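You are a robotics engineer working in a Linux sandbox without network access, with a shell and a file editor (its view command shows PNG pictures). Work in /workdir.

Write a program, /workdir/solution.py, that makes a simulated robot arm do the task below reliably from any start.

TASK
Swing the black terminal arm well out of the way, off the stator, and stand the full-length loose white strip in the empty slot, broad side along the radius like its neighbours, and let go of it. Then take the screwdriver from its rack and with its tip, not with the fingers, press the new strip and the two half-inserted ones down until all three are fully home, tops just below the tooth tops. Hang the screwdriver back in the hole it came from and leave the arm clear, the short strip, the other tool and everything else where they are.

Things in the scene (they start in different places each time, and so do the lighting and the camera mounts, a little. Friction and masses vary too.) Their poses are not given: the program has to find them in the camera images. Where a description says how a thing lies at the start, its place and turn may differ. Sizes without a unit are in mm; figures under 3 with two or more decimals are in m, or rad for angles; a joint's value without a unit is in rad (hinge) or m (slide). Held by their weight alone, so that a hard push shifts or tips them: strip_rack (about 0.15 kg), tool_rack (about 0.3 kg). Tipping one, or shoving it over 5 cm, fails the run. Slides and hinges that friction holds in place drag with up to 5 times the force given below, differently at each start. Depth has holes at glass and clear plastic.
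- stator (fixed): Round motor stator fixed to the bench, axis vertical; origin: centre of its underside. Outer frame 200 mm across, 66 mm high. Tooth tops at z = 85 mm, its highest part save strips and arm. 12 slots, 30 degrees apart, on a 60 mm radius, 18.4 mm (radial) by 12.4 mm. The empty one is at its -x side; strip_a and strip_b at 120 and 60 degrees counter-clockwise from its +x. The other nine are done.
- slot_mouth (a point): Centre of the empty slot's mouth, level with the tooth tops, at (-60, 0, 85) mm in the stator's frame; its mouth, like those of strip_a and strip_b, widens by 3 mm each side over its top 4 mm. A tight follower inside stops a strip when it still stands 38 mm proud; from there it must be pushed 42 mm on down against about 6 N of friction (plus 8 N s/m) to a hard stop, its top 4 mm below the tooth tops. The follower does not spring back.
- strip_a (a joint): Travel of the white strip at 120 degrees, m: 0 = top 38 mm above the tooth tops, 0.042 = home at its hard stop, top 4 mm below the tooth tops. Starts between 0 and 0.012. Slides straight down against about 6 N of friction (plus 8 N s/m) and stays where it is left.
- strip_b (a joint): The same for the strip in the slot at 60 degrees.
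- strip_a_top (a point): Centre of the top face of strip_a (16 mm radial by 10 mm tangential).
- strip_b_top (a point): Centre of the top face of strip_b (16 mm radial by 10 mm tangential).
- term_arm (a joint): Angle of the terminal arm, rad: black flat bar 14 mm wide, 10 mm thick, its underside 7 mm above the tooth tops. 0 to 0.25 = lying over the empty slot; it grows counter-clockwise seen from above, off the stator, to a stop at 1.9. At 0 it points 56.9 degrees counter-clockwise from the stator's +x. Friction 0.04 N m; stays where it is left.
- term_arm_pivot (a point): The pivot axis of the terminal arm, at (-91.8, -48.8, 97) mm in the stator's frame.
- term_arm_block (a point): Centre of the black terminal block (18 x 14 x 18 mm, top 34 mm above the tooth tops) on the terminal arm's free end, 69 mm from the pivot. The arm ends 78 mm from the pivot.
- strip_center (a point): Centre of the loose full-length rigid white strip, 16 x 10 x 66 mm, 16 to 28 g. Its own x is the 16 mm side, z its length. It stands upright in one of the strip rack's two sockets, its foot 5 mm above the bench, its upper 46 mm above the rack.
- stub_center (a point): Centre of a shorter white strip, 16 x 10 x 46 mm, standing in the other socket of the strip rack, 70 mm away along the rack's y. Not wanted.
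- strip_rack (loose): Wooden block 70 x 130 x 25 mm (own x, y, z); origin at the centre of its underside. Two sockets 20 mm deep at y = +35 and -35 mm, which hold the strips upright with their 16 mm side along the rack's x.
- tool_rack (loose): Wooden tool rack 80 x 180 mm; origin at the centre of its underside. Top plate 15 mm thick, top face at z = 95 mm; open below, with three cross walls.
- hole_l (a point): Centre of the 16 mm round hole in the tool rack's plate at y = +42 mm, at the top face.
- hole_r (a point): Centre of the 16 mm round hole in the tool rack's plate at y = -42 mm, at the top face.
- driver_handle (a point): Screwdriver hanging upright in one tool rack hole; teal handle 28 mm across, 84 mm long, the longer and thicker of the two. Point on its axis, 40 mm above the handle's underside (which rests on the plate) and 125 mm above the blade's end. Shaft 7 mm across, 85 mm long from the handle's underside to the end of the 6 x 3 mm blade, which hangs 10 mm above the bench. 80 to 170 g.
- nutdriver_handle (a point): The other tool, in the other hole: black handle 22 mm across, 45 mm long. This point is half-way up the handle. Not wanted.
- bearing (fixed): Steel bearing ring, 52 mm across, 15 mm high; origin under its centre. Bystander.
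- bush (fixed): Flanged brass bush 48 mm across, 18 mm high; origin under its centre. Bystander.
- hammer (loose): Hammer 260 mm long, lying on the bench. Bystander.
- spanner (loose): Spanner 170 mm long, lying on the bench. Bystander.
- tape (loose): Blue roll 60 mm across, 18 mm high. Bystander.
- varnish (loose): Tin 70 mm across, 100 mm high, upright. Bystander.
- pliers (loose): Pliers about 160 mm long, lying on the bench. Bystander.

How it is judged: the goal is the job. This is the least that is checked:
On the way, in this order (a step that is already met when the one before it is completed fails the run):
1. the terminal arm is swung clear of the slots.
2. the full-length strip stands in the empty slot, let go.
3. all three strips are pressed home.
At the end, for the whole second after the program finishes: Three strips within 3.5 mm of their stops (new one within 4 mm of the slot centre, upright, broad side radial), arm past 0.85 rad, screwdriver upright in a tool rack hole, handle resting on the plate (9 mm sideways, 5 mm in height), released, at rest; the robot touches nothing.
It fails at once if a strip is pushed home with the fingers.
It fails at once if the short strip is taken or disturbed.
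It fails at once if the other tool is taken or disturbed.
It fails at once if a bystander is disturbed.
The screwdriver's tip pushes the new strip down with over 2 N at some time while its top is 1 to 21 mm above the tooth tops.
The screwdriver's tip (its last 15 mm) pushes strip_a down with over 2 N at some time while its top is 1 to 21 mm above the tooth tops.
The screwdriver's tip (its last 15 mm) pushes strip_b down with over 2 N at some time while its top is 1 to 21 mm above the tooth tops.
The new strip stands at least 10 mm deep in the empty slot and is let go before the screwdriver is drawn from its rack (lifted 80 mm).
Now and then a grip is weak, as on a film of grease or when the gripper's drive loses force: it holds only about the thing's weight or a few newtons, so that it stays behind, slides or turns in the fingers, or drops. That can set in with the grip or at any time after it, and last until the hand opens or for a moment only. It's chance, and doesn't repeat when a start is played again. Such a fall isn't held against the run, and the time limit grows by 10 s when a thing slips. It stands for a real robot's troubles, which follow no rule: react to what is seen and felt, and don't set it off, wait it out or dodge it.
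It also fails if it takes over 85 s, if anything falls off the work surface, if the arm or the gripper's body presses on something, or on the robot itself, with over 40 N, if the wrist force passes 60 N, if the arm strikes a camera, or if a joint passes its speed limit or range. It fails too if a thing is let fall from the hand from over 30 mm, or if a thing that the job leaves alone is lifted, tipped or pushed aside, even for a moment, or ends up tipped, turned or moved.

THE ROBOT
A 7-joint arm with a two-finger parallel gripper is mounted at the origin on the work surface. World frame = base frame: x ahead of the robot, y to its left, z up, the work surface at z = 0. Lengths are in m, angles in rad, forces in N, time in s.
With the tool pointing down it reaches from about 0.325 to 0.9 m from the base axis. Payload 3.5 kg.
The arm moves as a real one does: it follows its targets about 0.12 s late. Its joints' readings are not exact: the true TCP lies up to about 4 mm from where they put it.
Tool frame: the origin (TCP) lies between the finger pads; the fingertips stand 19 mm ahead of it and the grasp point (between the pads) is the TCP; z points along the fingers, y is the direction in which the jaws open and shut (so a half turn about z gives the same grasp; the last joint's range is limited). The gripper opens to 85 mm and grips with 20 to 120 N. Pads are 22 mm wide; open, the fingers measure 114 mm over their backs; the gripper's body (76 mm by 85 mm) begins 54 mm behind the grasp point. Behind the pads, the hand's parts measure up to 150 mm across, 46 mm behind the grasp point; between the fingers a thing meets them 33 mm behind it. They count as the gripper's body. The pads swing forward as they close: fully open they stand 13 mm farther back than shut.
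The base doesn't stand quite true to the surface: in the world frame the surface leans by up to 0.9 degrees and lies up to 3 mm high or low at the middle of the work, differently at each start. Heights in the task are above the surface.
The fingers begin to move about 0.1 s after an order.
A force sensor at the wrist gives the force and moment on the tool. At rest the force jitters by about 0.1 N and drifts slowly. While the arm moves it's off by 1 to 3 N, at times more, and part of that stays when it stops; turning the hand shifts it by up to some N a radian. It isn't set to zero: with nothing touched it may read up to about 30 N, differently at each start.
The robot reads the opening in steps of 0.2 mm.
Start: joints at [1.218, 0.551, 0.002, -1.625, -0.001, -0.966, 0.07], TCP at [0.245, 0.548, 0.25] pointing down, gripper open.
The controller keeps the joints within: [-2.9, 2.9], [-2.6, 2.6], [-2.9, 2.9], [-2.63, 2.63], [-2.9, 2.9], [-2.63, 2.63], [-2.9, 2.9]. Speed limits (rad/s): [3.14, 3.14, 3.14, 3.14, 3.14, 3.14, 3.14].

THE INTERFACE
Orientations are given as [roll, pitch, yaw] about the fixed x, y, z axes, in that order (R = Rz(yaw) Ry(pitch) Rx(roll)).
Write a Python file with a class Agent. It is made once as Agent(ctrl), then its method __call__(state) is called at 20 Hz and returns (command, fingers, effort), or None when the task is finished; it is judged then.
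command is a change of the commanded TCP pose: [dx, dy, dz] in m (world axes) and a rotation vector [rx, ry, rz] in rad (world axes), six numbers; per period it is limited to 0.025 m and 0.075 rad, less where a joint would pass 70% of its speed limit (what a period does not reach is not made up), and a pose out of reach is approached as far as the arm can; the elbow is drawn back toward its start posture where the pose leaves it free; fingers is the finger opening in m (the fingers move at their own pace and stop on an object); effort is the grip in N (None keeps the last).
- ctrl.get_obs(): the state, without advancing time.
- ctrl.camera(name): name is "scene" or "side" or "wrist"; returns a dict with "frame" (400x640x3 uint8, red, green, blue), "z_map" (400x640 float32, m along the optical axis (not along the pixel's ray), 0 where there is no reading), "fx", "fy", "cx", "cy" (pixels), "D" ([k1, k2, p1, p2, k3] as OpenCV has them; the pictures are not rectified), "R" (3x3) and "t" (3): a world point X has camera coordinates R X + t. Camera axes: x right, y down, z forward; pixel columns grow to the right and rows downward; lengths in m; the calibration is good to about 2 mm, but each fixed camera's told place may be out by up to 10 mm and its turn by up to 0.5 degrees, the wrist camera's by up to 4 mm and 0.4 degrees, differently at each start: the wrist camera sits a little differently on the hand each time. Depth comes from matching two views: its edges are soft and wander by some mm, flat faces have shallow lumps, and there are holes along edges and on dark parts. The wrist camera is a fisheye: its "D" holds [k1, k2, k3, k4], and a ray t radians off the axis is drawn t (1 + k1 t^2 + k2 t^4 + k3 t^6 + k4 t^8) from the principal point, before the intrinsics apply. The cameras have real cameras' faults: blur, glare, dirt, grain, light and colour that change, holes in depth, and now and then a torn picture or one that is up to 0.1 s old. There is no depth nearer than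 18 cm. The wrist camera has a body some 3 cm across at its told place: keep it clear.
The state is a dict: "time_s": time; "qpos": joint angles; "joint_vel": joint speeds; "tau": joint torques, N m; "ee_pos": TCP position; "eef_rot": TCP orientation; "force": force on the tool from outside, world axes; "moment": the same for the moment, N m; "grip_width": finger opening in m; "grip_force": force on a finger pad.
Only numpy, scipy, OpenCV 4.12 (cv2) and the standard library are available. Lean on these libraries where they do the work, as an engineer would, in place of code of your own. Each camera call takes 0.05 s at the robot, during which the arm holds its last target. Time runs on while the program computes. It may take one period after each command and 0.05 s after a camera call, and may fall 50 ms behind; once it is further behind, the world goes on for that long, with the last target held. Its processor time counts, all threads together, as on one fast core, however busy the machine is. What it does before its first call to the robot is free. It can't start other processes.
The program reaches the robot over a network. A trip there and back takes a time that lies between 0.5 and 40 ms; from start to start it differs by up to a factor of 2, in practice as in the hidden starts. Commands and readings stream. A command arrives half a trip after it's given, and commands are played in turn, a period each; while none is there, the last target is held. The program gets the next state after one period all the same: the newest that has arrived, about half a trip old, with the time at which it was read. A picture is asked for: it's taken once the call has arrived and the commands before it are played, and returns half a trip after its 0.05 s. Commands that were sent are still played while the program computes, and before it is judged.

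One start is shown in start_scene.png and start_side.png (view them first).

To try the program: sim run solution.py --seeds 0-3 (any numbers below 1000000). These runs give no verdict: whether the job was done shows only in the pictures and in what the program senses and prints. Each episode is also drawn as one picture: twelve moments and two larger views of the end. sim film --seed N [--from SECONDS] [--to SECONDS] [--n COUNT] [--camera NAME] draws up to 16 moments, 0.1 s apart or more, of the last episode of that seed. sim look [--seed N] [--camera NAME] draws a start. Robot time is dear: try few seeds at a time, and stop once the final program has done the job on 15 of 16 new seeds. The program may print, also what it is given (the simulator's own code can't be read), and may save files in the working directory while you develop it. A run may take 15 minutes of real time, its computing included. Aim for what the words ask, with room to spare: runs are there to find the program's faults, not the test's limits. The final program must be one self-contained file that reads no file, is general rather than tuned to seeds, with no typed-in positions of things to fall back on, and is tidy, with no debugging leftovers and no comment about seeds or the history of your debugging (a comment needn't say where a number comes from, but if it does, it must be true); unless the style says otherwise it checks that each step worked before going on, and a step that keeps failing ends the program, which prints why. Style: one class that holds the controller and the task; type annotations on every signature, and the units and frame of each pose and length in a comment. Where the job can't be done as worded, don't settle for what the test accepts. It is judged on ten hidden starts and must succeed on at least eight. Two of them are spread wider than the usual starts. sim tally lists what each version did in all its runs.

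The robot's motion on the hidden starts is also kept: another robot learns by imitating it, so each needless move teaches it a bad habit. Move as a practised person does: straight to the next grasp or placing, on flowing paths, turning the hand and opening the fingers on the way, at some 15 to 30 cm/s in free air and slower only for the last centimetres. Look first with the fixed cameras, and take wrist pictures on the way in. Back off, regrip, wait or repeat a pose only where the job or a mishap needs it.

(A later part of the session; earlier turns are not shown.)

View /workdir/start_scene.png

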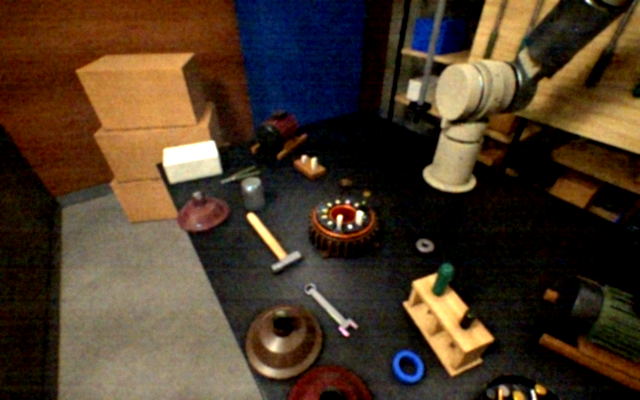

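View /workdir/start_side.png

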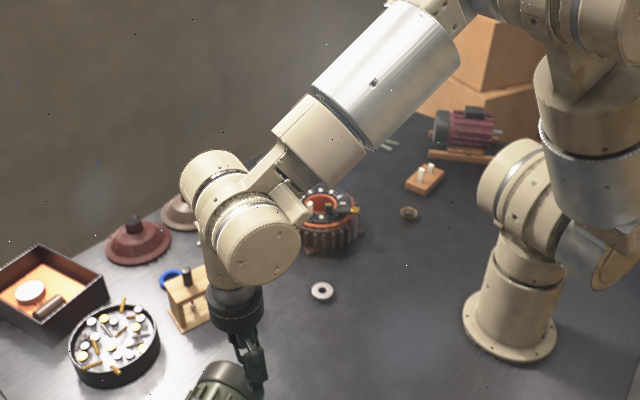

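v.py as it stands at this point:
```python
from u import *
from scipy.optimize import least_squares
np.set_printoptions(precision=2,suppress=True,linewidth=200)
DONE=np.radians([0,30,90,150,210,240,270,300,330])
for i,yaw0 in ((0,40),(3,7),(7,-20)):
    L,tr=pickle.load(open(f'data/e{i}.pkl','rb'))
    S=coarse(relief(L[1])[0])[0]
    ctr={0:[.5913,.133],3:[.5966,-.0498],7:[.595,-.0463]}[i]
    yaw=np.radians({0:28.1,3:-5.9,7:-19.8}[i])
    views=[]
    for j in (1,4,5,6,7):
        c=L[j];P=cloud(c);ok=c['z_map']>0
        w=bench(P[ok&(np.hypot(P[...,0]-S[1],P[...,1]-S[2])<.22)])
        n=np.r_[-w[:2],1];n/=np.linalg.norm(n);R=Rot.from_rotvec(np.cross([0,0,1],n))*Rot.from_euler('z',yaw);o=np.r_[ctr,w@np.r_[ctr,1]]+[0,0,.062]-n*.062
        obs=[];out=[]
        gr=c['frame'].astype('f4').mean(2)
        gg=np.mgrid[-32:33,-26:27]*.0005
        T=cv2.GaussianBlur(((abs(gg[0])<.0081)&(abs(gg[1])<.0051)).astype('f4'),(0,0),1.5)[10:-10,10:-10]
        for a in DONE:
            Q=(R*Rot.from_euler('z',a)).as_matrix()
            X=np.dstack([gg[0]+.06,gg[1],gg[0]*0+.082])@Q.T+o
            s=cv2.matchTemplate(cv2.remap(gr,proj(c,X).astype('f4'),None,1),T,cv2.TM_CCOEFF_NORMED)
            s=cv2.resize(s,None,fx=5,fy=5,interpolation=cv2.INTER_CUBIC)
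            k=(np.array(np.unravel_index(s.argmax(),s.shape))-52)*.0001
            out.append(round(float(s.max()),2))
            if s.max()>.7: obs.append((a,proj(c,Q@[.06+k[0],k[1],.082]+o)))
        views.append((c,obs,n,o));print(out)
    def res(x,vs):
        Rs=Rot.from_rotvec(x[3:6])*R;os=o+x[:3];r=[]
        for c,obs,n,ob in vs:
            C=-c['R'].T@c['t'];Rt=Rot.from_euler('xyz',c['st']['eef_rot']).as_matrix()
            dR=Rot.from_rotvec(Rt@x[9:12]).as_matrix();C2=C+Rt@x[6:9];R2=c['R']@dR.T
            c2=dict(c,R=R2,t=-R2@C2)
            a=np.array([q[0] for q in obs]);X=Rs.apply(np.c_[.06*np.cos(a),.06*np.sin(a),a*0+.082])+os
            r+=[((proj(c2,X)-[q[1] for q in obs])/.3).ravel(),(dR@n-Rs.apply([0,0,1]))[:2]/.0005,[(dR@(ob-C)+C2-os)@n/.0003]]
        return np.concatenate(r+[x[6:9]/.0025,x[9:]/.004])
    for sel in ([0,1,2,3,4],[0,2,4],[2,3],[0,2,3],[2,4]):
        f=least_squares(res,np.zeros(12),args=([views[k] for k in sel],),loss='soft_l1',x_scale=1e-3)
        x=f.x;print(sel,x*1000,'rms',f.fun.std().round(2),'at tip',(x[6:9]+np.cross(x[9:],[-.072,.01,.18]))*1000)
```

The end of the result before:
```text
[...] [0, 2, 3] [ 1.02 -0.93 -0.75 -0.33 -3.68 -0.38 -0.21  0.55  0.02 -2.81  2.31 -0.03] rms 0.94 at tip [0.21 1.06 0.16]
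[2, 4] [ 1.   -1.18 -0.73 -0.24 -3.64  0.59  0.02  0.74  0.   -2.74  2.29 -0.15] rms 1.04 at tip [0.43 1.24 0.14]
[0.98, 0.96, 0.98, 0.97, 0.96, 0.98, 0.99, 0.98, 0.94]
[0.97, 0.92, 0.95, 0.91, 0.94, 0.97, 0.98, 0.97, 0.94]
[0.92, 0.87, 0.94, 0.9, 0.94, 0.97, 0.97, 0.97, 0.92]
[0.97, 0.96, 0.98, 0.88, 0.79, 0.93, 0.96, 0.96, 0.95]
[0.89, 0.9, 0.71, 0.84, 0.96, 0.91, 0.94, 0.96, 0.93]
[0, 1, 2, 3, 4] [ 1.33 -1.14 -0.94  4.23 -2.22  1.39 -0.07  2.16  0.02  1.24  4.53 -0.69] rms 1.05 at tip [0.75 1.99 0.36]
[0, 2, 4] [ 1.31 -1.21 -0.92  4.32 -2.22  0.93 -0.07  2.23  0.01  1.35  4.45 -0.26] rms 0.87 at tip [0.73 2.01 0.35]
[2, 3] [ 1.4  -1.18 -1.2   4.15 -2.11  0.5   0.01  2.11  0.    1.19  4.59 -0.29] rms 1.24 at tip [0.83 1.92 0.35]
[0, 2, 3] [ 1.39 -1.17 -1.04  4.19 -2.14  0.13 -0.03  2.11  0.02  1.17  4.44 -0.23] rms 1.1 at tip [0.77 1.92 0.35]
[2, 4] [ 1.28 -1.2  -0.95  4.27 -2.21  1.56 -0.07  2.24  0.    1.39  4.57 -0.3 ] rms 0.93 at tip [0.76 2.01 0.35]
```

```bash
cd /workdir; cat > solution.py <<'E'
"""Swing the terminal arm clear, set the loose strip in the stator and press three strips home.

Units are m, rad, N and s. A pose is a 4x4 matrix that maps a thing's own frame to the world
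(robot base) frame, unless its comment names another. "Height" is measured from the bench.
"""
from typing import Any, Callable, Generator, Optional, Sequence

import cv2
import numpy as np
from numpy.typing import ArrayLike
from scipy.optimize import least_squares
from scipy.spatial.transform import Rotation

Array = np.ndarray
Record = dict[str, Any]  # a robot state or a camera picture
Command = tuple[Array, float, float]  # TCP step (m, rad; world), opening (m), grip (N)
Steps = Generator[Command, None, Any]

PERIOD = 0.05  # s

# Stator: m and rad in its own frame.
TOOTH_TOP = 0.085
SLOT_RADIUS = 0.060
NEW_SLOT, SLOT_A, SLOT_B = np.radians([180, 120, 60])
DONE_SLOTS = np.radians([0, 30, 90, 150, 210, 240, 270, 300, 330])
PROUD_TOP = TOOTH_TOP + 0.038
HOME_TOP = TOOTH_TOP - 0.004
ARM_PIVOT = np.array([-0.0918, -0.0488, 0.0])
ARM_ZERO = np.radians(56.9)
ARM_GOAL = 1.5

# Racks and their contents: m in the rack's own frame.
STRIP_RACK = (0.070, 0.130, 0.025)
TOOL_RACK = (0.080, 0.180, 0.095)
SOCKET_Y, HOLE_Y = 0.035, 0.042
STRIP_FOOT, STRIP_TOP = 0.005, 0.071
DRIVER_TIP, DRIVER_TOP = 0.010, 0.179
STRIP_LENGTH = STRIP_TOP - STRIP_FOOT
DRIVER_LENGTH = DRIVER_TOP - DRIVER_TIP

# Motion.
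FAST, NEAR, CREEP = 0.28, 0.09, 0.010  # m/s
ACCELERATION = 0.8  # m/s^2
TURN_RATE = 1.3  # rad/s
DOWN = np.diag([1.0, -1.0, -1.0, 1.0])  # tool pointing down, in the frame of what it works on


class Agent:
    """Runs the task as a generator that yields one command per control period."""

    def __init__(self, ctrl: Any) -> None:
        cv2.setNumThreads(1)
        self.ctrl = ctrl
        self.state: Record = ctrl.get_obs()
        self.target = self._hand()  # commanded TCP pose, world
        self.speed = 0.0  # m/s at the end of the last path
        self.opening, self.effort = 0.085, 40.0  # m, N
        self.load = DOWN  # pose of the held thing (origin at its lower end), tool frame
        self.held_width = 0.0  # m, finger opening on the held thing; 0 with an empty hand
        self.mount_error = np.eye(4)  # true pose of the wrist camera in its told frame
        self.rays: dict[str, Array] = {}
        self.views: list[tuple[Record, Array, Optional[Array]]] = []
        self.stator = self.strip_rack = self.tool_rack = self.hole = np.eye(4)  # poses, world
        self.script = self._task()

    def __call__(self, state: Record) -> Optional[Command]:
        self.state = state
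        return next(self.script, None)

    # ------------------------------------------------------------------ task

    def _task(self) -> Steps:
        for step in (self._survey, self._swing_arm, self._set_strip, self._press_strips, self._hang_driver):
            try:
                yield from step()
            except RuntimeError as trouble:
                print(f"{self.state['time_s']:.1f} s: {trouble}")
                return

    def _survey(self) -> Steps:
        scene = self._picture("scene")
        self.stator = self._find_stator(scene)
        self.opening = 0.0
        hand = self._reachable(self._arm_frame(0.12))
        yield from self._move([self._at(self.stator, [-0.055, 0.0, 0.235])], hand)
        wrist = yield from self._look()
        self.mount = np.linalg.inv(self._hand()) @ wrist["told"]
        self.stator = self._find_stator(wrist)
        self._refine_stator(wrist)
        self.overview = [scene, wrist]
        self.arm_angle = self._find_arm(wrist)

    def _swing_arm(self) -> Steps:
        start = self._arm_frame(self.arm_angle)
        beside = [self._at(start, [0.064, -0.026, z]) for z in (0.165, 0.118)]
        yield from self._move(beside, self._reachable(start), [FAST, 0.15], turn_by=1)
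        self._refine_stator((yield from self._look()), with_depth=False)
        arc = [self._at(self._arm_frame(a), [0.064, -0.018, 0.118])
               for a in np.linspace(self.arm_angle + 0.1, ARM_GOAL, 8)]
        turned = self._pose(turn=self.stator[:3, 2] * (ARM_GOAL - self.arm_angle)) @ self._work()
        yield from self._move(arc, turned, NEAR)
        self._refine_stator((yield from self._look()), with_depth=False)
        self.strip_rack = self._find_rack(self.overview, STRIP_RACK)
        self.tool_rack = self._find_rack(self.overview, TOOL_RACK)
        yield from self._move([self._at(self._arm_frame(ARM_GOAL), [0.064, -0.024, 0.185])], end_speed=0.1)
        if self._find_arm(self._picture("wrist")) < 1.1:
            raise RuntimeError("the terminal arm still lies over the stator")

    def _set_strip(self) -> Steps:
        self.opening = 0.036
        rack = self.strip_rack
        yield from self._move([self._at(rack, [-0.05, 0.0, 0.165])], rack)
        picture = yield from self._look()
        rack, top = self._inspect_rack(picture, rack, STRIP_RACK, STRIP_TOP)
        strip = rack @ self._pose([top[0], top[1], STRIP_FOOT])
        yield from self._grasp(strip, STRIP_LENGTH, 0.008, 50.0)
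        slot = self._reachable(self.stator @ self._pose([-SLOT_RADIUS, 0.0, 0.0]))
        path = [self._at(strip, [0, 0, 0.14]), self._at(slot, [0, 0, 0.145]), self._at(slot, [0, 0, 0.102])]
        yield from self._move(path, slot, turn_from=0.03)
        picture = yield from self._look()
        self._refine_stator(picture)
        slot = self._reachable(self.stator @ self._pose([-SLOT_RADIUS, 0.0, 0.0]))
        yield from self._move([self._at(slot, [0, 0, 0.09])], slot, NEAR, end_speed=0.03)
        print('ins', (yield from self._lower(slot, PROUD_TOP - STRIP_LENGTH, 0.04, 3.0, 6.0)))
        yield from self._release(0.03)
        yield from self._move([self._at(slot, [0, 0, 0.21])], end_speed=0.1)
        print(self._strip_tops(self._picture("wrist")))

    def _press_strips(self) -> Steps:
        self.opening = 0.055
        rack = self.tool_rack
        yield from self._move([self._at(rack, [-0.05, 0.0, 0.265])], rack)
        picture = yield from self._look()
        rack, top = self._inspect_rack(picture, rack, TOOL_RACK, DRIVER_TOP)
        self.hole = rack @ self._pose([0.0, np.copysign(HOLE_Y, top[1]), 0.0])
        driver = rack @ self._pose([top[0], top[1], DRIVER_TIP])
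        yield from self._grasp(driver, DRIVER_LENGTH, 0.022, 120.0)
        path = [self._at(driver, [0, 0, 0.15])]
        for angle in (NEW_SLOT, SLOT_A, SLOT_B):
            slot = self._aligned(self._slot(angle), self.hole)
            path += [self._at(slot, [0, 0, 0.14]), self._at(slot, [0, 0, 0.13])]
            yield from self._move(path, slot)
            picture = yield from self._look()
            print('press', (yield from self._lower(slot, HOME_TOP, 0.05, 7.0, 42.0)))
            path = [self._at(slot, [0, 0, 0.14])]
        yield from self._move([self._at(slot, [0, 0, 0.13])])
        print(self._strip_tops(self._picture("wrist")))

    def _hang_driver(self) -> Steps:
        path = [self._at(self._work(), [0, 0, 0.03]), self._at(self.hole, [0, 0, 0.16]), self._at(self.hole, [0, 0, 0.11])]
        yield from self._move(path, self.hole)
        picture = yield from self._look()
        print('hang', (yield from self._lower(self.hole, DRIVER_TIP, 0.08, 3.0, 8.0)))
        yield from self._release(0.055)
        yield from self._move([self._at(self.hole, [0, 0, 0.26])])
        picture = yield from self._look()

    def _grasp(self, thing: Array, length: float, depth: float, effort: float) -> Steps:
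        path = [self._at(thing, [0, 0, length + 0.04]), self._at(thing, [0, 0, length - depth])]
        yield from self._move(path, thing, [FAST, 0.12], turn_by=1)
        self.opening, self.effort = 0.0, effort
        for _ in range(30):
            width = self.state["grip_width"]
            yield self._command(self.target)
            if self.state["grip_force"] > 5 and abs(width - self.state["grip_width"]) < 0.0003:
                break
        self.held_width = self.state["grip_width"]
        self.load = np.linalg.inv(self._hand()) @ thing
        print('load', self.load[:3, 3], self.held_width)
        self.load[1, 3] = 0.0

    def _release(self, opening: float) -> Steps:
        self.opening, self.held_width, self.load = opening, 0.0, DOWN
        for _ in range(20):
            yield self._command(self.target)
            if self.state["grip_width"] > opening - 0.012:
                break

    # ---------------------------------------------------------------- motion

    def _command(self, target: Array) -> Command:
        """The command that takes the TCP to `target` (pose, world)."""
        turn = Rotation.from_matrix(target[:3, :3] @ self.target[:3, :3].T).as_rotvec()
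        step = np.r_[target[:3, 3] - self.target[:3, 3], turn]
        self.target = target
        return step, self.opening, self.effort

    def _move(self, points: Sequence[Array], facing: Optional[Array] = None, speeds: ArrayLike = FAST,
              end_speed: float = 0.0, turn_from: float = 0.0, turn_by: Optional[int] = None) -> Steps:
        start = self._work()
        corners = np.array([start[:3, 3], *points])
        legs = np.maximum(np.linalg.norm(np.diff(corners, axis=0), axis=1), 1e-6)
        curve, u = [corners[:1]], np.linspace(0, 1, 20)[:, None]
        for i in range(1, len(legs)):
            before, after = (corners[i] + (corners[j] - corners[i]) * min(0.5, 0.04 / leg)
                             for j, leg in ((i - 1, legs[i - 1]), (i + 1, legs[i])))
            curve.append((1 - u) ** 2 * before + 2 * u * (1 - u) * corners[i] + u ** 2 * after)
        curve = np.vstack(curve + [corners[-1:]])
        run = np.r_[0, np.cumsum(np.linalg.norm(np.diff(curve, axis=0), axis=1) + 1e-8)]
        s, ds = np.linspace(0, run[-1], 200, retstep=True)
        path = np.column_stack([np.interp(s, run, axis) for axis in curve.T])
        ends = np.cumsum(legs) * run[-1] / legs.sum()

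        facing = start if facing is None else facing
        turn = Rotation.from_matrix(facing[:3, :3] @ start[:3, :3].T).as_rotvec()
        share = np.interp(s, [turn_from, ends[-1 if turn_by is None else turn_by - 1]], [0, 1])
        bend = np.linalg.norm(np.gradient(np.gradient(path, ds, axis=0), ds, axis=0), axis=1)
        limit = np.minimum.reduce([
            np.broadcast_to(speeds, legs.shape)[np.searchsorted(ends[:-1], s)],
            np.sqrt(1.5 * ACCELERATION / (bend + 1e-9)),
            TURN_RATE / (np.linalg.norm(turn) * np.gradient(share, ds) + 1e-9)])
        limit[0], limit[-1] = min(limit[0], self.speed), min(limit[-1], end_speed)
        speed = np.sqrt((limit ** 2 + 2 * ACCELERATION * np.abs(s[:, None] - s)).min(axis=1))
        times = np.r_[0, np.cumsum(2 * ds / (speed[1:] + speed[:-1]))]
        grip = np.linalg.inv(self.load)
        for t in np.linspace(0, times[-1], int(times[-1] / PERIOD) + 2)[1:]:
            pose = self._pose(turn=turn * np.interp(t, times, share)) @ start
            pose[:3, 3] = [np.interp(t, times, axis) for axis in path.T]
            yield self._command(pose @ grip)
        self.speed = end_speed

    def _lower(self, frame: Array, stop: float, speed: float, rise: float, limit: float) -> Steps:
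        up = frame[:3, 2]
        zero = self.state["force"].copy()
        drag = 0.0
        while True:
            force = (self.state["force"] - zero) @ up
            actual = self._within(frame, (self._hand() @ self.load)[:3, 3])
            ordered = self._within(frame, self._work()[:3, 3])[2]
            if actual[2] > stop + 0.004:
                drag += 0.3 * (force - drag)
            elif force > drag + rise:
                break
            if force > limit or actual[2] < stop - 0.004:
                break
            self.speed = min(self.speed + ACCELERATION * PERIOD, speed, max(CREEP, 4 * (actual[2] - stop - 0.002)))
            yield self._command(self._pose(-up * self.speed * PERIOD) @ self.target)
        self.speed = 0.0
        return actual, ordered, force, drag

    def _look(self) -> Steps:
        """Let the arm catch up with its target, then return a wrist picture."""
        for _ in range(3):
            yield self._command(self.target)
        return self._picture("wrist")

    # ---------------------------------------------------------------- vision

    def _picture(self, name: str) -> Record:
        picture = dict(self.ctrl.camera(name))
        told = np.eye(4)
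        told[:3, :3], told[:3, 3] = picture["R"], picture["t"]
        picture["told"] = np.linalg.inv(told)
        pose = picture["pose"] = picture["told"] @ (self.mount_error if name == "wrist" else np.eye(4))
        picture["K"] = np.array([[picture["fx"], 0, picture["cx"]], [0, picture["fy"], picture["cy"]], [0, 0, 1]])
        picture["D"] = np.asarray(picture["D"], float)
        depth = picture["z_map"]
        if name not in self.rays:
            pixels = np.indices(depth.shape, np.float32)[::-1].reshape(2, -1).T[:, None].copy()
            undistort = cv2.fisheye.undistortPoints if name == "wrist" else cv2.undistortPoints
            flat = undistort(pixels, picture["K"], picture["D"]).reshape(*depth.shape, 2)
            self.rays[name] = np.dstack([flat, np.ones_like(depth)])
        points = cv2.transform(self.rays[name] * np.where(depth > 0, depth, np.nan)[..., None], pose[:3])
        sample = points[::4, ::4].reshape(-1, 3)
        near = (np.linalg.norm(sample[:, :2] - pose[:2, 3], axis=1) < 0.25 if name == "wrist"
                else np.linalg.norm(sample[:, :2], axis=1) < 0.9)
        sample = sample[near & (np.abs(sample[:, 2]) < 0.05)].astype(float)
        if len(sample) < 100:
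            raise RuntimeError(f"the {name} camera does not see the bench")
        basis = np.c_[sample[:, :2], np.ones(len(sample))]
        plane = np.array([0.0, 0.0, np.median(sample[:, 2])])
        for tolerance in (0.015, 0.008, 0.004, 0.002):
            flat = np.abs(sample[:, 2] - basis @ plane) < tolerance
            plane = np.linalg.lstsq(basis[flat], sample[flat, 2], rcond=None)[0]
        picture["bench"] = self._pose([0, 0, plane[2]], [plane[1], -plane[0], 0])
        picture["points"] = points
        picture["height"] = cv2.transform(points, np.linalg.inv(picture["bench"])[2:3])
        return picture

    @staticmethod
    def _project(picture: Record, points: Array) -> Array:
        """Pixels of `points` (m, camera frame)."""
        k = picture["D"]
        radius = np.hypot(points[..., 0], points[..., 1]) + 1e-12
        if len(k) == 4:
            angle = np.arctan2(radius, points[..., 2])
            drawn = angle * np.polyval([*k[::-1], 1], angle ** 2)
        else:
            slope = radius / points[..., 2]
            drawn = slope * np.polyval([k[4], k[1], k[0], 1], slope ** 2)
        return points[..., :2] * (drawn / radius)[..., None] * np.diag(picture["K"])[:2] + picture["K"][:2, 2]

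    @staticmethod
    def _grid(half_x: float, half_y: float, cell: float) -> Array:
        nx, ny = round(half_x / cell), round(half_y / cell)
        x, y = np.mgrid[-nx:nx + 1, -ny:ny + 1] * cell
        return np.dstack([x, y, np.zeros_like(x)])

    def _sample(self, picture: Record, layer: Array, frame: Array, grid: Array) -> Array:
        pixels = self._project(picture, self._at(np.linalg.inv(picture["pose"]) @ frame, grid))
        return cv2.remap(layer, pixels.astype(np.float32), None, cv2.INTER_LINEAR, borderValue=np.nan)

    def _match(self, pictures: Sequence[Record], grid: Array, cell: float, band: tuple[float, float],
               outlines: dict[float, Array]) -> tuple[float, Array]:
        evidence = np.zeros(grid.shape[:2], np.float32)
        for picture in pictures:
            seen = self._sample(picture, picture["height"], picture["bench"], grid)
            evidence += ((seen > band[0]) & (seen < band[1])) * 1.0 - (seen < 0.6 * band[0])
        evidence = np.sign(evidence)
        best, pose = -np.inf, np.eye(4)
        for yaw, distance in outlines.items():
            inside, rim = distance < 0, (distance > 0) & (distance < 0.02)
            kernel = (inside / inside.sum() - rim / rim.sum()) / 2
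            _, score, _, (col, row) = cv2.minMaxLoc(cv2.filter2D(evidence, -1, kernel, borderType=cv2.BORDER_CONSTANT))
            if score > best:
                best, pose = score, pictures[-1]["bench"] @ self._pose(grid[row, col] * [1, 1, 0], [0, 0, yaw])
        return best, pose

    def _find_stator(self, picture: Record) -> Array:
        centre, half = np.array([0.55, 0.0, 0.0]), (0.35, 0.6)
        for cell in (0.006, 0.0015):
            radius = np.linalg.norm(self._grid(0.125, 0.125, cell), axis=2)
            ring = np.maximum(radius - 0.104, 0.036 - radius)
            score, pose = self._match([picture], self._grid(*half, cell) + centre + [0, 0, 0.064], cell, (0.05, 0.13), {0.0: ring})
            centre, half = self._within(picture["bench"], pose[:3, 3]), (0.135, 0.135)
        raised = self._within(pose, picture["points"][(picture["height"] > 0.097) & (picture["height"] < 0.135)])
        raised = raised[np.hypot(raised[:, 0], raised[:, 1]) < 0.12] @ [1, 1j, 0]
        if score < 0.5 or len(raised) < 10:
            raise RuntimeError("the stator was not found")
        pivot = ARM_PIVOT @ [1, 1j, 0]
        marks = np.array([*(SLOT_RADIUS * np.exp(1j * np.array([SLOT_A, SLOT_B]))), pivot,
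                          pivot + 0.03 * np.exp(1j * (ARM_ZERO + 0.12))])
        yaws = np.radians(np.arange(-180, 180))
        gaps = np.abs((np.exp(1j * yaws)[:, None] * marks)[..., None] - raised[::1 + len(raised) // 400])
        support = np.sqrt(np.maximum(0, 1 - (gaps / 0.016) ** 2).sum(axis=2)).sum(axis=1)
        print('stator', round(score, 2), pose[:3, 3], np.degrees(yaws[support.argmax()]))
        return pose @ self._pose(turn=[0, 0, yaws[support.argmax()]])

    def _find_arm(self, picture: Record) -> float:
        raised = picture["points"][(picture["height"] > 0.096) & (picture["height"] < 0.125)]
        spots = self._within(self._arm_frame(0.0), raised) @ [1, 1j, 0]
        angles = np.angle(spots[(np.abs(spots) > 0.03) & (np.abs(spots) < 0.078)])
        angles = angles[(angles > -0.3) & (angles < 2.1)]
        print('arm', len(angles), np.median(angles) if len(angles) else None)
        return float(np.median(angles)) if len(angles) > 40 else np.inf

    def _refine_stator(self, picture: Record, with_depth: bool = True) -> None:
        cell = 0.0005
        patch = self._grid(0.017, 0.014, cell) + [0, 0, HOME_TOP + 0.001]
        face = (np.abs(patch[..., 0]) < 0.0081) & (np.abs(patch[..., 1]) < 0.0051)
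        template = cv2.GaussianBlur(face.astype(np.float32), (0, 0), 1.5)[12:-12, 12:-12]
        layers = [(cv2.cvtColor(picture["frame"], cv2.COLOR_RGB2GRAY).astype(np.float32), 0.75, 0.3)]
        if with_depth:
            layers.append((-np.clip(picture["height"], HOME_TOP - 0.002, TOOTH_TOP + 0.002), 0.6, 0.8))
        marks = []
        for angle in DONE_SLOTS:
            slot = self._slot(angle)
            for layer, least, spread in layers:
                seen = self._sample(picture, layer, slot, patch)
                if np.isnan(seen).mean() > 0.3:
                    continue
                scores = cv2.matchTemplate(np.nan_to_num(seen, nan=np.nanmean(seen)), template, cv2.TM_CCOEFF_NORMED)
                _, score, _, (col, row) = cv2.minMaxLoc(scores)
                if score > least:
                    spot = self._within(picture["pose"], self._at(slot, patch[row + 12, col + 12]))
                    marks.append([SLOT_RADIUS * np.cos(angle), SLOT_RADIUS * np.sin(angle), patch[0, 0, 2],
                                  *self._project(picture, spot), spread])
                    break
        if len(marks) < 3:
            print('few marks')
            return
        bench = np.linalg.inv(picture["bench"]) @ picture["pose"] if with_depth else None
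        self.views.append((picture, np.array(marks), bench))

        def misfit(x: Array) -> Array:
            stator, error = self.stator @ self._pose(x[:3], x[3:6]), self._pose(x[6:9], x[9:])
            parts = [x[6:9] / 0.0025, x[9:] / 0.004]
            for view, seen, camera_on_bench in self.views:
                relative = np.linalg.inv(view["told"] @ error) @ stator
                parts.append(((self._project(view, self._at(relative, seen[:, :3])) - seen[:, 3:5]) / seen[:, 5:]).ravel())
                if camera_on_bench is not None:
                    parts.append((camera_on_bench @ relative)[2, [0, 1, 3]] / 0.0005)
            return np.concatenate(parts)

        guess = np.r_[np.zeros(6), self.mount_error[:3, 3], Rotation.from_matrix(self.mount_error[:3, :3]).as_rotvec()]
        fit = least_squares(misfit, guess, loss="soft_l1", f_scale=1.5, x_scale=0.01, ftol=1e-3, max_nfev=10)
        self.stator = self.stator @ self._pose(fit.x[:3], fit.x[3:6])
        self.mount_error = self._pose(fit.x[6:9], fit.x[9:])
        print('refine', len(marks), sum(m[5] > .5 for m in marks), (fit.x * 1000).round(1), fit.fun.std().round(2), fit.nfev)

    def _find_rack(self, pictures: Sequence[Record], size: tuple[float, float, float]) -> Array:
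        cell = 0.007
        spots = self._grid(0.12, 0.12, cell) @ [1, 1j, 0]
        outlines = {}
        for yaw in np.radians(np.arange(-90, 90, 10)):
            own = spots * np.exp(-1j * yaw)
            outlines[yaw] = np.maximum(np.abs(own.real) - size[0] / 2, np.abs(own.imag) - size[1] / 2)
        score, pose = self._match(pictures, self._grid(0.35, 0.6, cell) + [0.55, 0, size[2]], cell,
                                  (size[2] - 0.007, size[2] + 0.008), outlines)
        print('rack', round(score, 2), pose[:3, 3])
        if score < 0.45:
            raise RuntimeError("a rack was not found")
        return pose

    def _inspect_rack(self, picture: Record, rack: Array, size: tuple[float, float, float], top: float) -> tuple[Array, Array]:
        rack = self._aligned(picture["bench"] @ self._pose(self._within(picture["bench"], rack[:3, 3]) * [1, 1, 0]), rack)
        grid = self._grid(size[0] / 2 + 0.035, size[1] / 2 + 0.035, 0.001)
        height = cv2.medianBlur(np.nan_to_num(picture["height"]), 3)
        plate = self._blob(self._sample(picture, height, rack, grid + [0, 0, size[2]]) > size[2] - 0.01, grid)
        face = self._blob(np.abs(self._sample(picture, height, rack, grid + [0, 0, top]) - top) < 0.011, grid)
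        spread, axes = np.linalg.eigh(np.cov(plate[:, :2].T))
        centre = self._at(rack, face.mean(axis=0))
        rack = rack @ self._pose(plate.mean(axis=0), [0, 0, np.arctan(axes[1, 0] / axes[0, 0])])
        print('inspect', np.sqrt(12 * spread), len(face), self._within(rack, centre), plate.mean(axis=0))
        return rack, self._within(rack, centre)

    @staticmethod
    def _blob(mask: Array, grid: Array) -> Array:
        contours, _ = cv2.findContours(mask.astype(np.uint8), cv2.RETR_EXTERNAL, cv2.CHAIN_APPROX_NONE)
        filled = np.zeros(mask.shape, np.uint8)
        cv2.drawContours(filled, sorted(contours, key=cv2.contourArea)[-1:], -1, 1, cv2.FILLED)
        return grid[filled > 0]

    def _strip_tops(self, picture: Record) -> Array:
        seen = picture["height"] > 0.05
        points, heights = self._within(self.stator, picture["points"][seen]) @ [1, 1j, 0], picture["height"][seen]
        tops = []
        for angle in (NEW_SLOT, SLOT_A, SLOT_B):
            over = heights[np.abs(points - SLOT_RADIUS * np.exp(1j * angle)) < 0.005]
            tops.append(np.percentile(over, 70) if len(over) > 5 else np.nan)
        return np.array(tops)

    # -------------------------------------------------------------- geometry

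    @staticmethod
    def _pose(shift: ArrayLike = (0, 0, 0), turn: ArrayLike = (0, 0, 0)) -> Array:
        """The pose with origin `shift` (m) and rotation vector `turn` (rad) in its parent frame."""
        pose = np.eye(4)
        pose[:3, :3], pose[:3, 3] = cv2.Rodrigues(np.array(turn, float))[0], shift
        return pose

    @staticmethod
    def _at(frame: Array, points: ArrayLike) -> Array:
        """`points` (m, in `frame`) expressed in the frame's parent."""
        return np.asarray(points) @ frame[:3, :3].T + frame[:3, 3]

    @staticmethod
    def _within(frame: Array, points: Array) -> Array:
        """`points` (m, in the frame's parent) expressed in `frame`."""
        return (points - frame[:3, 3]) @ frame[:3, :3]

    def _hand(self) -> Array:
        """The measured TCP pose, world."""
        return self._pose(self.state["ee_pos"], Rotation.from_euler("xyz", self.state["eef_rot"]).as_rotvec())

    def _work(self) -> Array:
        return self.target @ self.load

    def _slot(self, angle: float) -> Array:
        return self.stator @ self._pose(turn=[0, 0, angle]) @ self._pose([SLOT_RADIUS, 0, 0])

    def _arm_frame(self, angle: float) -> Array:
        return self.stator @ self._pose(ARM_PIVOT, [0, 0, ARM_ZERO + angle])

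    def _aligned(self, frame: Array, like: Array) -> Array:
        x, y, _ = like[:3, 0] @ frame[:3, :3]
        return frame @ self._pose(turn=[0, 0, np.arctan2(y, x)])

    def _reachable(self, frame: Array) -> Array:
        outward = frame[:2, 3] / np.linalg.norm(frame[:2, 3])
        return frame if frame[:2, 0] @ outward > -0.3 else frame @ self._pose(turn=[0, 0, np.pi])
E
cat > wrap.txt <<'E'

import pickle as _pk
np.set_printoptions(precision=4,suppress=True,linewidth=200)
_A=Agent
class _C:
    def __init__(s,c): s.c=c; s.pics=[]; s.a=None
    def get_obs(s): return s.c.get_obs()
    def camera(s,n):
        p=s.c.camera(n); a=s.a
        s.pics.append(dict(p,name=n,st=a.state,attrs={k:getattr(a,k,None) for k in('load','mount','mount_error','stator','hole','strip_rack','tool_rack','held_width')})); return p
class Agent(_A):
    def __init__(s,c):
        s.cc=_C(c); s.cc.a=s; s.tr=[]; super().__init__(s.cc)
    def __call__(s,st):
        try: r=super().__call__(st)
        except Exception:
            import traceback; print(traceback.format_exc()); r=None
        s.tr.append((st,s.target,s.opening,s.load))
        #FAULT
        if r is None or st['time_s']>84:
            k='%.4f'%s.cc.pics[0]['t'][0]; print('KEY',k)
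            s.cc.camera('side')
            _pk.dump((s.cc.pics,s.tr),open('/workdir/data/k%s.pkl'%k,'wb')); return None
        return r
E
cat > go.sh <<'E'
#!/bin/bash
cd /workdir; cat solution.py ${2:-wrap.txt} > dev.py; sim run dev.py --seeds $1 > last.log 2>&1
awk '/^seed [0-9]+:/{s=$2; sub(":","",s)} /KEY/{system("mv data/k"$2".pkl data/r"s".pkl")}' last.log; cat last.log >> all.log; grep -v -e KEY -e 'printed:' last.log | sed 's/(forces smoothed.*limit)//'
E
chmod +x go.sh
cat > off.py <<'E'
import pickle,numpy as np,cv2,time
import solution as S
np.set_printoptions(precision=4,suppress=True,linewidth=200)
class C:
    def __init__(s,st): s.st=st
    def get_obs(s): return s.st
    def camera(s,n): return s.p
def mk(st): return S.Agent(C(st))
def pic(a,p,n=None):
    a.ctrl.p=p
    for k,v in p.get('attrs',{}).items():
        if v is not None: setattr(a,k,v)
    if 'st' in p: a.state=a.ctrl.st=p['st']
    return a._picture(n or p['name'])
def load(i): return pickle.load(open(f'data/r{i}.pkl','rb'))
E
cat > v.py <<'E'
from off import *
for i in range(8):
    d=pickle.load(open(f'data/s{i}.pkl','rb'));a=mk(d['st'])
    t=time.process_time();p=pic(a,d['scene'],'scene');t1=time.process_time();a._find_stator(p);t2=time.process_time()
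    a._find_rack([p],S.STRIP_RACK);a._find_rack([p],S.TOOL_RACK);t3=time.process_time();pic(a,d['wrist'],'wrist');t4=time.process_time();pic(a,d['wrist'],'wrist');print(np.diff([t,t1,t2,t3,t4,time.process_time()]))
for i in (0,3,7):
    L,tr=pickle.load(open(f'data/e{i}.pkl','rb'));a=mk(L[0]['st'])
    p=pic(a,L[1],'wrist');a.stator=a._find_stator(p);a._refine_stator(p);a._find_arm(p)
    A=a._find_rack([p],S.STRIP_RACK);B=a._find_rack([p],S.TOOL_RACK);print(a._strip_tops(p))
    for j in (5,7):
        q=pic(a,L[j],'wrist');t=time.process_time();a._refine_stator(q);print(time.process_time()-t)
    a._inspect_rack(pic(a,L[8],'wrist'),A,S.STRIP_RACK,S.STRIP_TOP);a._inspect_rack(pic(a,L[10],'wrist'),B,S.TOOL_RACK,S.DRIVER_TOP)
E
OPENBLAS_NUM_THREADS=1 python3 v.py
```

```text
stator 0.63 [0.592  0.1395 0.0111] 29.999999999999996
rack 0.83 [0.452  0.399  0.0157]
rack 0.53 [ 0.438  -0.245   0.0066]
[0.0276 0.017  0.0396 0.0196 0.0028]
Traceback (most recent call last):
  File "/workdir/v.py", line 4, in <module>
    t=time.process_time();p=pic(a,d['scene'],'scene');t1=time.process_time();a._find_stator(p);t2=time.process_time()
                                                                             ~~~~~~~~~~~~~~^^^
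  File "/workdir/solution.py", line 329, in _find_stator
    raise RuntimeError("the stator was not found")
RuntimeError: the stator was not found
```

```bash
cd /workdir; sed -i 's/if score < 0.5 or len(raised) < 10/if score < 0.3 or len(raised) < 10/; s/if score < 0.45/if score < 0.3/' solution.py; OPENBLAS_NUM_THREADS=1 python3 v.py
```

```text
stator 0.63 [0.592  0.1395 0.0111] 29.999999999999996
rack 0.83 [0.452  0.399  0.0157]
rack 0.53 [ 0.438  -0.245   0.0066]
[0.0264 0.0149 0.0376 0.0185 0.0023]
stator 0.47 [ 0.667  -0.0615 -0.0083] -14.0
rack 0.64 [ 0.445  -0.266  -0.0066]
rack 0.74 [ 0.62    0.315  -0.0064]
[0.0242 0.0091 0.0359 0.0172 0.0021]
stator 0.6 [ 0.6085  0.1275 -0.0092] -4.0
rack 0.85 [ 0.403   0.2939 -0.0067]
rack 0.52 [ 0.55   -0.238  -0.0161]
[0.0301 0.0131 0.0365 0.016  0.0022]
stator 0.53 [ 0.6054 -0.0375 -0.006 ] -2.0
rack 0.58 [ 0.4729 -0.252  -0.0085]
rack 0.68 [ 0.6059  0.238  -0.0056]
[0.0262 0.0096 0.0372 0.0199 0.0023]
stator 0.56 [0.5889 0.0675 0.0104] -5.0
rack 0.88 [0.501 0.364 0.011]
rack 0.59 [ 0.431  -0.203   0.0131]
[0.0278 0.0127 0.037  0.0166 0.0024]
stator 0.52 [ 0.6895 -0.0555  0.0023] -4.0
rack 0.64 [ 0.55   -0.273   0.0008]
rack 0.7 [0.606 0.294 0.006]
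[0.0275 0.01   0.0366 0.0192 0.0023]
stator 0.51 [ 0.547  -0.0195  0.0027] -37.0
rack 0.76 [0.55   0.231  0.0035]
rack 0.49 [ 0.571  -0.336   0.0015]
[0.024  0.0096 0.0363 0.0194 0.0023]
stator 0.39 [ 0.607  -0.0195  0.0034] -18.0
rack 0.63 [ 0.445  -0.287  -0.0007]
rack 0.68 [0.634  0.266  0.0076]
[0.0276 0.01   0.0369 0.0197 0.0022]
stator 0.82 [0.5935 0.135  0.0091] 28.0
refine 9 4 [ -4.6   1.4 -16.2   0.   -0.  -30.7   0.    0.    0.   -0.   -0.    0. ] 6.44 8
arm 312 -0.09229283391686802
rack 0.79 [0.452  0.3989 0.0125]
rack 0.61 [ 0.438  -0.245   0.0027]
[0.1182 0.1139 0.1208]
refine 6 1 [ 0.  0.  0. -0. -0.  0.  0. -0. -0.  0.  0.  0.] 8.75 2
0.01212971499999993
few marks
0.008950263000000014
inspect [0.0707 0.1293] 174 [ 0.0007  0.0341 -0.    ] [-0.0014  0.0019  0.    ]
inspect [0.0691 0.167 ] 495 [ 0.0032 -0.039  -0.    ] [-0.0049 -0.0094  0.    ]
stator 0.81 [ 0.5994 -0.048   0.0037] -6.000000000000001
refine 9 0 [ -4.4  -3.1 -25.4   0.   -0.  -35.1   0.    0.    0.   -0.    0.   -0. ] 9.64 8
arm 276 0.047088586979359026
rack 0.79 [ 0.4729 -0.252   0.    ]
rack 0.71 [0.5989 0.224  0.0055]
[0.102 0.114 0.111]
refine 7 0 [ 4.6  1.3  2.2 -0.1 -1.3  0.6 -0.1 -4.4  0.8  0.8  0.4  0.7] 8.9 10
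0.020984217999999943
few marks
0.00920255400000003
inspect [0.0715 0.1289] 150 [ 0.0017  0.0348 -0.    ] [ 0.003 -0.008  0.   ]
inspect [0.0691 0.1664] 459 [ 0.0041  0.0393 -0.    ] [0.0057 0.0088 0.    ]
stator 0.85 [ 0.5965 -0.045   0.0055] -19.0
refine 9 0 [ -2.6  -2.8 -25.    0.   -0.  -52.1   0.    0.   -0.   -0.    0.   -0. ] 9.48 10
arm 282 0.04661281023491415
rack 0.81 [ 0.445  -0.308   0.0014]
rack 0.67 [0.634  0.252  0.0089]
[0.1026 0.1173 0.1163]
refine 6 0 [-0.  0.  0.  0.  0. -0.  0. -0. -0.  0.  0. -0.] 11.71 2
0.011025143999999987
few marks
0.009416273999999891
inspect [0.0707 0.1301] 165 [ 0.0013  0.0348 -0.    ] [ 0.0001 -0.0023  0.    ]
inspect [0.07   0.1664] 479 [0.0035 0.0404 0.    ] [0.0021 0.0053 0.    ]
```

```bash
cd /workdir; python3 - <<'E'
s=open('solution.py').read()
s=s.replace("patch[row + 12, col + 12]))","[(row - 12) * cell, (col - 12) * cell, patch[0, 0, 2]]))")
s=s.replace("""        height = cv2.medianBlur(np.nan_to_num(picture["height"]), 3)
""","""        holes = np.isnan(picture["height"])
        height = picture["height"][tuple(distance_transform_edt(holes, return_distances=False, return_indices=True))]
""")
s=s.replace("self._sample(picture, height, rack, grid + [0, 0, size[2]]) > size[2] - 0.01","self._sample(picture, np.float32(height > 0.6 * size[2]), rack, grid + [0, 0, size[2]]) > 0.5")
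s=s.replace("np.abs(self._sample(picture, height, rack, grid + [0, 0, top]) - top) < 0.011","self._sample(picture, np.float32(height > top - 0.012), rack, grid + [0, 0, top]) > 0.5")
s=s.replace("from scipy.optimize","from scipy.ndimage import distance_transform_edt\nfrom scipy.optimize")
open('solution.py','w').write(s)
E
OPENBLAS_NUM_THREADS=1 python3 v.py | tail -30
```

```text
refine 9 4 [ 0.  0.  0. -0. -0.  0.  0. -0. -0.  0.  0.  0.] 2.03 2
0.013076415000000008
refine 9 0 [-0. -0.  0. -0. -0.  0.  0. -0. -0.  0.  0.  0.] 2.85 2
0.011590843999999878
inspect [0.0707 0.1296] 459 [-0.0546  0.0382 -0.    ] [-0.0015  0.0019  0.    ]
inspect [0.0722 0.1696] 566 [ 0.003 -0.039 -0.   ] [-0.0053 -0.0096  0.    ]
stator 0.81 [ 0.5994 -0.048   0.0037] -6.000000000000001
refine 9 0 [-1.3 -1.  -0.8  0.  -0.   1.6  0.   0.  -0.  -0.  -0.   0. ] 0.55 7
arm 287 0.10425787263163379
rack 0.79 [ 0.4729 -0.252   0.    ]
rack 0.71 [0.5989 0.224  0.0055]
[0.1001 0.1138 0.1113]
refine 9 0 [ 0. -0. -0.  0. -0.  0.  0.  0. -0. -0.  0.  0.] 1.52 2
0.010391403999999937
refine 9 0 [ 0. -0. -0.  0. -0. -0.  0.  0. -0. -0.  0.  0.] 2.07 2
0.010672254000000159
inspect [0.0716 0.1295] 921 [-0.0554 -0.0558  0.    ] [-0.0013 -0.0079  0.    ]
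inspect [0.0727 0.1693] 496 [0.0036 0.0399 0.    ] [0.0011 0.0083 0.    ]
stator 0.85 [ 0.5965 -0.045   0.0055] -19.0
refine 9 0 [ -0.8  -0.7  -0.8   0.   -0.  -14.2  -0.    0.   -0.   -0.    0.   -0. ] 0.54 9
arm 285 0.07668595415610203
rack 0.81 [ 0.445  -0.308   0.0014]
rack 0.67 [0.634  0.252  0.0089]
[0.1024 0.1174 0.1167]
refine 9 0 [ 0.  0. -0.  0.  0.  0.  0.  0. -0. -0.  0. -0.] 2.07 2
0.009628062999999853
refine 8 0 [ 0. -0.  0.  0.  0.  0.  0.  0. -0. -0.  0. -0.] 2.57 2
0.011059743999999982
inspect [0.0707 0.1304] 368 [-0.0541 -0.0402  0.    ] [ 0.0001 -0.0022  0.    ]
inspect [0.0728 0.1696] 983 [-0.0582 -0.0677  0.    ] [0.002  0.0049 0.    ]
```

```bash
cd /workdir; python3 - <<'E'
s=open('solution.py').read()
def rep(a,b):
    global s
    assert a in s,a
    s=s.replace(a,b)
rep("""self._pose(x[6:9], x[9:])
            parts = [x[6:9] / 0.0025, x[9:] / 0.004]""","""self.mount_error @ self._pose(x[6:9], x[9:])
            parts = [error[:3, 3] / 0.0025, error[[2, 0, 1], [1, 2, 0]] / 0.004]""")
rep("""        guess = np.r_[np.zeros(6), self.mount_error[:3, 3], Rotation.from_matrix(self.mount_error[:3, :3]).as_rotvec()]
""","")
rep("misfit, guess,","misfit, np.zeros(12),")
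rep("self.mount_error = self._pose(fit.x[6:9]","self.mount_error = self.mount_error @ self._pose(fit.x[6:9]")
rep("(fit.x * 1000).round(1),","(fit.x[:6] * 1000).round(1), (self.mount_error[:3,3]*1000).round(1),")
rep("""        face = self._blob(""","""        grid = self._grid(size[0] / 2, size[1] / 2, 0.001) + plate.mean(axis=0)
        face = self._blob(""")
rep("""        points = cv2.transform(self.rays[name] * np.where(depth > 0, depth, np.nan)""","""        blind = cv2.dilate(cv2.erode(np.uint8(depth == 0), np.ones((7, 7))), np.ones((13, 13)))
        points = cv2.transform(self.rays[name] * np.where((depth > 0) & (blind == 0), depth, np.nan)""")
rep("[-0.05, 0.0, 0.165]","[-0.065, self._taller_side(rack, SOCKET_Y), 0.165]")
rep("[-0.05, 0.0, 0.265]","[-0.065, self._taller_side(rack, HOLE_Y), 0.27]")
rep("""    @staticmethod
    def _blob""","""    def _taller_side(self, rack: Array, spacing: float) -> float:
        points = self._within(rack, np.vstack([view["points"][view["height"] > 0.03] for view in self.overview]))
        tops = [points[np.hypot(points[:, 0], points[:, 1] - y) < 0.025, 2].max(initial=0) for y in (spacing, -spacing)]
        return np.sign(tops[0] - tops[1]) * spacing + self.mount[1, 3]

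    @staticmethod
    def _blob""")
rep("for view in self.overview]","for view in self.overview[-1:]]")
open('solution.py','w').write(s)
E
OPENBLAS_NUM_THREADS=1 python3 v.py | tail -20; ./go.sh 0,3
```

```text
rack 0.71 [0.5989 0.224  0.0055]
[0.1004 0.1138 0.1113]
refine 9 0 [ 0.7 -1.5 -1.  -3.1 -2.5  0.2] [0.1 0.2 0.1] 0.85 8
0.01692409699999997
refine 9 0 [ 0.  -0.2  0.5  0.3 -0.1  3.3] [0.3 0.1 0. ] 0.87 5
0.016526376999999925
inspect [0.073  0.1301] 169 [0.0014 0.0356 0.    ] [-0.0013 -0.0099  0.    ]
inspect [0.0728 0.1691] 500 [0.0036 0.04   0.    ] [0.0019 0.0064 0.    ]
stator 0.85 [ 0.5965 -0.045   0.0055] -19.0
refine 9 0 [ -0.8  -0.7  -0.8   0.   -0.  -14.2] [-0.  0. -0.] 0.54 9
arm 285 0.07655313974423954
rack 0.81 [ 0.445  -0.308   0.0014]
rack 0.67 [0.634  0.252  0.0089]
[0.1026 0.1174 0.1167]
refine 9 0 [ 2.2 -1.  -0.3  2.1 -3.1  0.4] [ 1.9 -0.4 -0.1] 0.77 7
0.016610465999999935
refine 8 0 [-0.1 -0.1  0.2  0.4 -0.4  0.9] [ 2.2 -0.2 -0. ] 0.81 4
0.015296675999999954
inspect [0.0709 0.1303] 203 [0.0002 0.0345 0.    ] [ 0.0014 -0.004   0.    ]
inspect [0.0727 0.1695] 524 [ 0.0031  0.0406 -0.    ] [0.0038 0.0031 0.    ]
seed 0: ran (34.03 s)
  peaks : {'wrist_N': 42.55, 'joint_speed': 0.45}
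    stator 0.63 [0.592  0.1395 0.0111] 29.999999999999996
    stator 0.8 [0.592  0.132  0.0088] 28.0
    refine 9 0 [ 0.3 -2.1 -0.7  0.   0.   7.3] [ 0.  0. -0.] 0.63 9
    arm 282 0.005315296745446391
    refine 7 0 [ 0.5 -1.2 -1.   0.  -1.1  0.4] [0.3 0.8 0.2] 0.83 5
    few marks
    rack 0.89 [0.452  0.399  0.0107]
    rack 0.53 [ 0.438  -0.245   0.0062]
    arm 425 1.4863436012369513
    inspect [0.0697 0.1297] 152 [-0.0002  0.035   0.    ] [-0.0033  0.0008  0.    ]
    load [-0.0022  0.0028  0.0604] 0.008740000000000001
    refine 9 3 [ 2.1  3.1  0.2 -1.2 -5.  -0.9] [-0.8 -2.5 -0.6] 1.04 10
    ins (array([0.0037, 0.0002, 0.0859]), np.float64(0.07800000000000001), np.float64(14.896551123002336), np.float64(4.0295743717366515))
    [0.0575 0.1142 0.1212]
    inspect [0.0699 0.1691] 500 [ 0.0009 -0.0387  0.    ] [-0.0007 -0.012   0.    ]
    load [-0.004   0.0013  0.1496] 0.02527
    press (array([0.0032, 0.0018, 0.0765]), np.float64(0.0733005289114524), np.float64(0.3711013981239803), np.float64(0.264591317395235))
    press (array([0.0041, 0.0015, 0.0825]), np.float64(0.07747471297551604), np.float64(21.758754173397318), np.float64(12.560934521248747))
    press (array([0.0041, 0.0017, 0.0825]), np.float64(0.07732364998051046), np.float64(22.384587935670922), np.float64(12.524711794596803))
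    [   nan    nan 0.0903]
    hang (array([0.0027, 0.002 , 0.01  ]), np.float64(0.006765593130068418), np.float64(15.055245988978266), np.float64(0.22424711959814186))
seed 3: ran (32.22 s)
  peaks : {'wrist_N': 21.16, 'joint_speed': 0.33}
    stator 0.53 [ 0.6054 -0.0375 -0.006 ] -2.0
    stator 0.77 [ 0.5964 -0.048   0.0035] -8.0
    refine 9 0 [ 0.7 -2.1 -0.6  0.   0.  38.7] [ 0.  0. -0.] 0.48 6
    arm 265 0.15319320061929273
    refine 5 0 [ 0.6 -0.5 -0.8 -0.1 -1.5  0.5] [-0.   0.2  0.1] 0.72 4
    few marks
    rack 0.58 [ 0.4729 -0.252   0.0007]
    rack 0.79 [0.6059 0.231  0.0047]
    arm 424 1.4986362602760908
    inspect [0.0698 0.1296] 162 [ 0.0007  0.0344 -0.    ] [-0.0027 -0.009   0.    ]
    load [-0.0019  0.0025  0.0602] 0.008740000000000001
    refine 9 0 [ 1.3  0.2 -0.1  0.8 -2.2 -2.2] [ 0.6 -0.1 -0.1] 0.82 9
    ins (array([0.0012, 0.0016, 0.0582]), np.float64(0.05517600230606497), np.float64(6.840777289237879), np.float64(0.8373196198904855))
    [0.1224 0.1143 0.1114]
    inspect [0.0695 0.1695] 503 [0.0011 0.0387 0.    ] [-0.0043 -0.0035  0.    ]
    load [-0.003   0.0027  0.1495] 0.02508
    press (array([0.0031, 0.0023, 0.0821]), np.float64(0.07808836423615083), np.float64(15.31357772904395), np.float64(6.293665727754898))
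    press (array([0.0033, 0.0019, 0.0825]), np.float64(0.0778183925273666), np.float64(20.185995407846892), np.float64(12.297512086005126))
    press (array([0.004 , 0.0023, 0.0823]), np.float64(0.07651592387786312), np.float64(19.943529130152015), np.float64(12.257390360656872))
    [   nan    nan 0.1229]
    hang (array([0.0027, 0.0025, 0.0101]), np.float64(0.00637029315187357), np.float64(3.9559748605593557), np.float64(0.3943312689176548))
seed 0 drawn, picture: /workdir/pics/film_13_0.png
seed 3 drawn, picture: /workdir/pics/film_13_3.png
2 run
```

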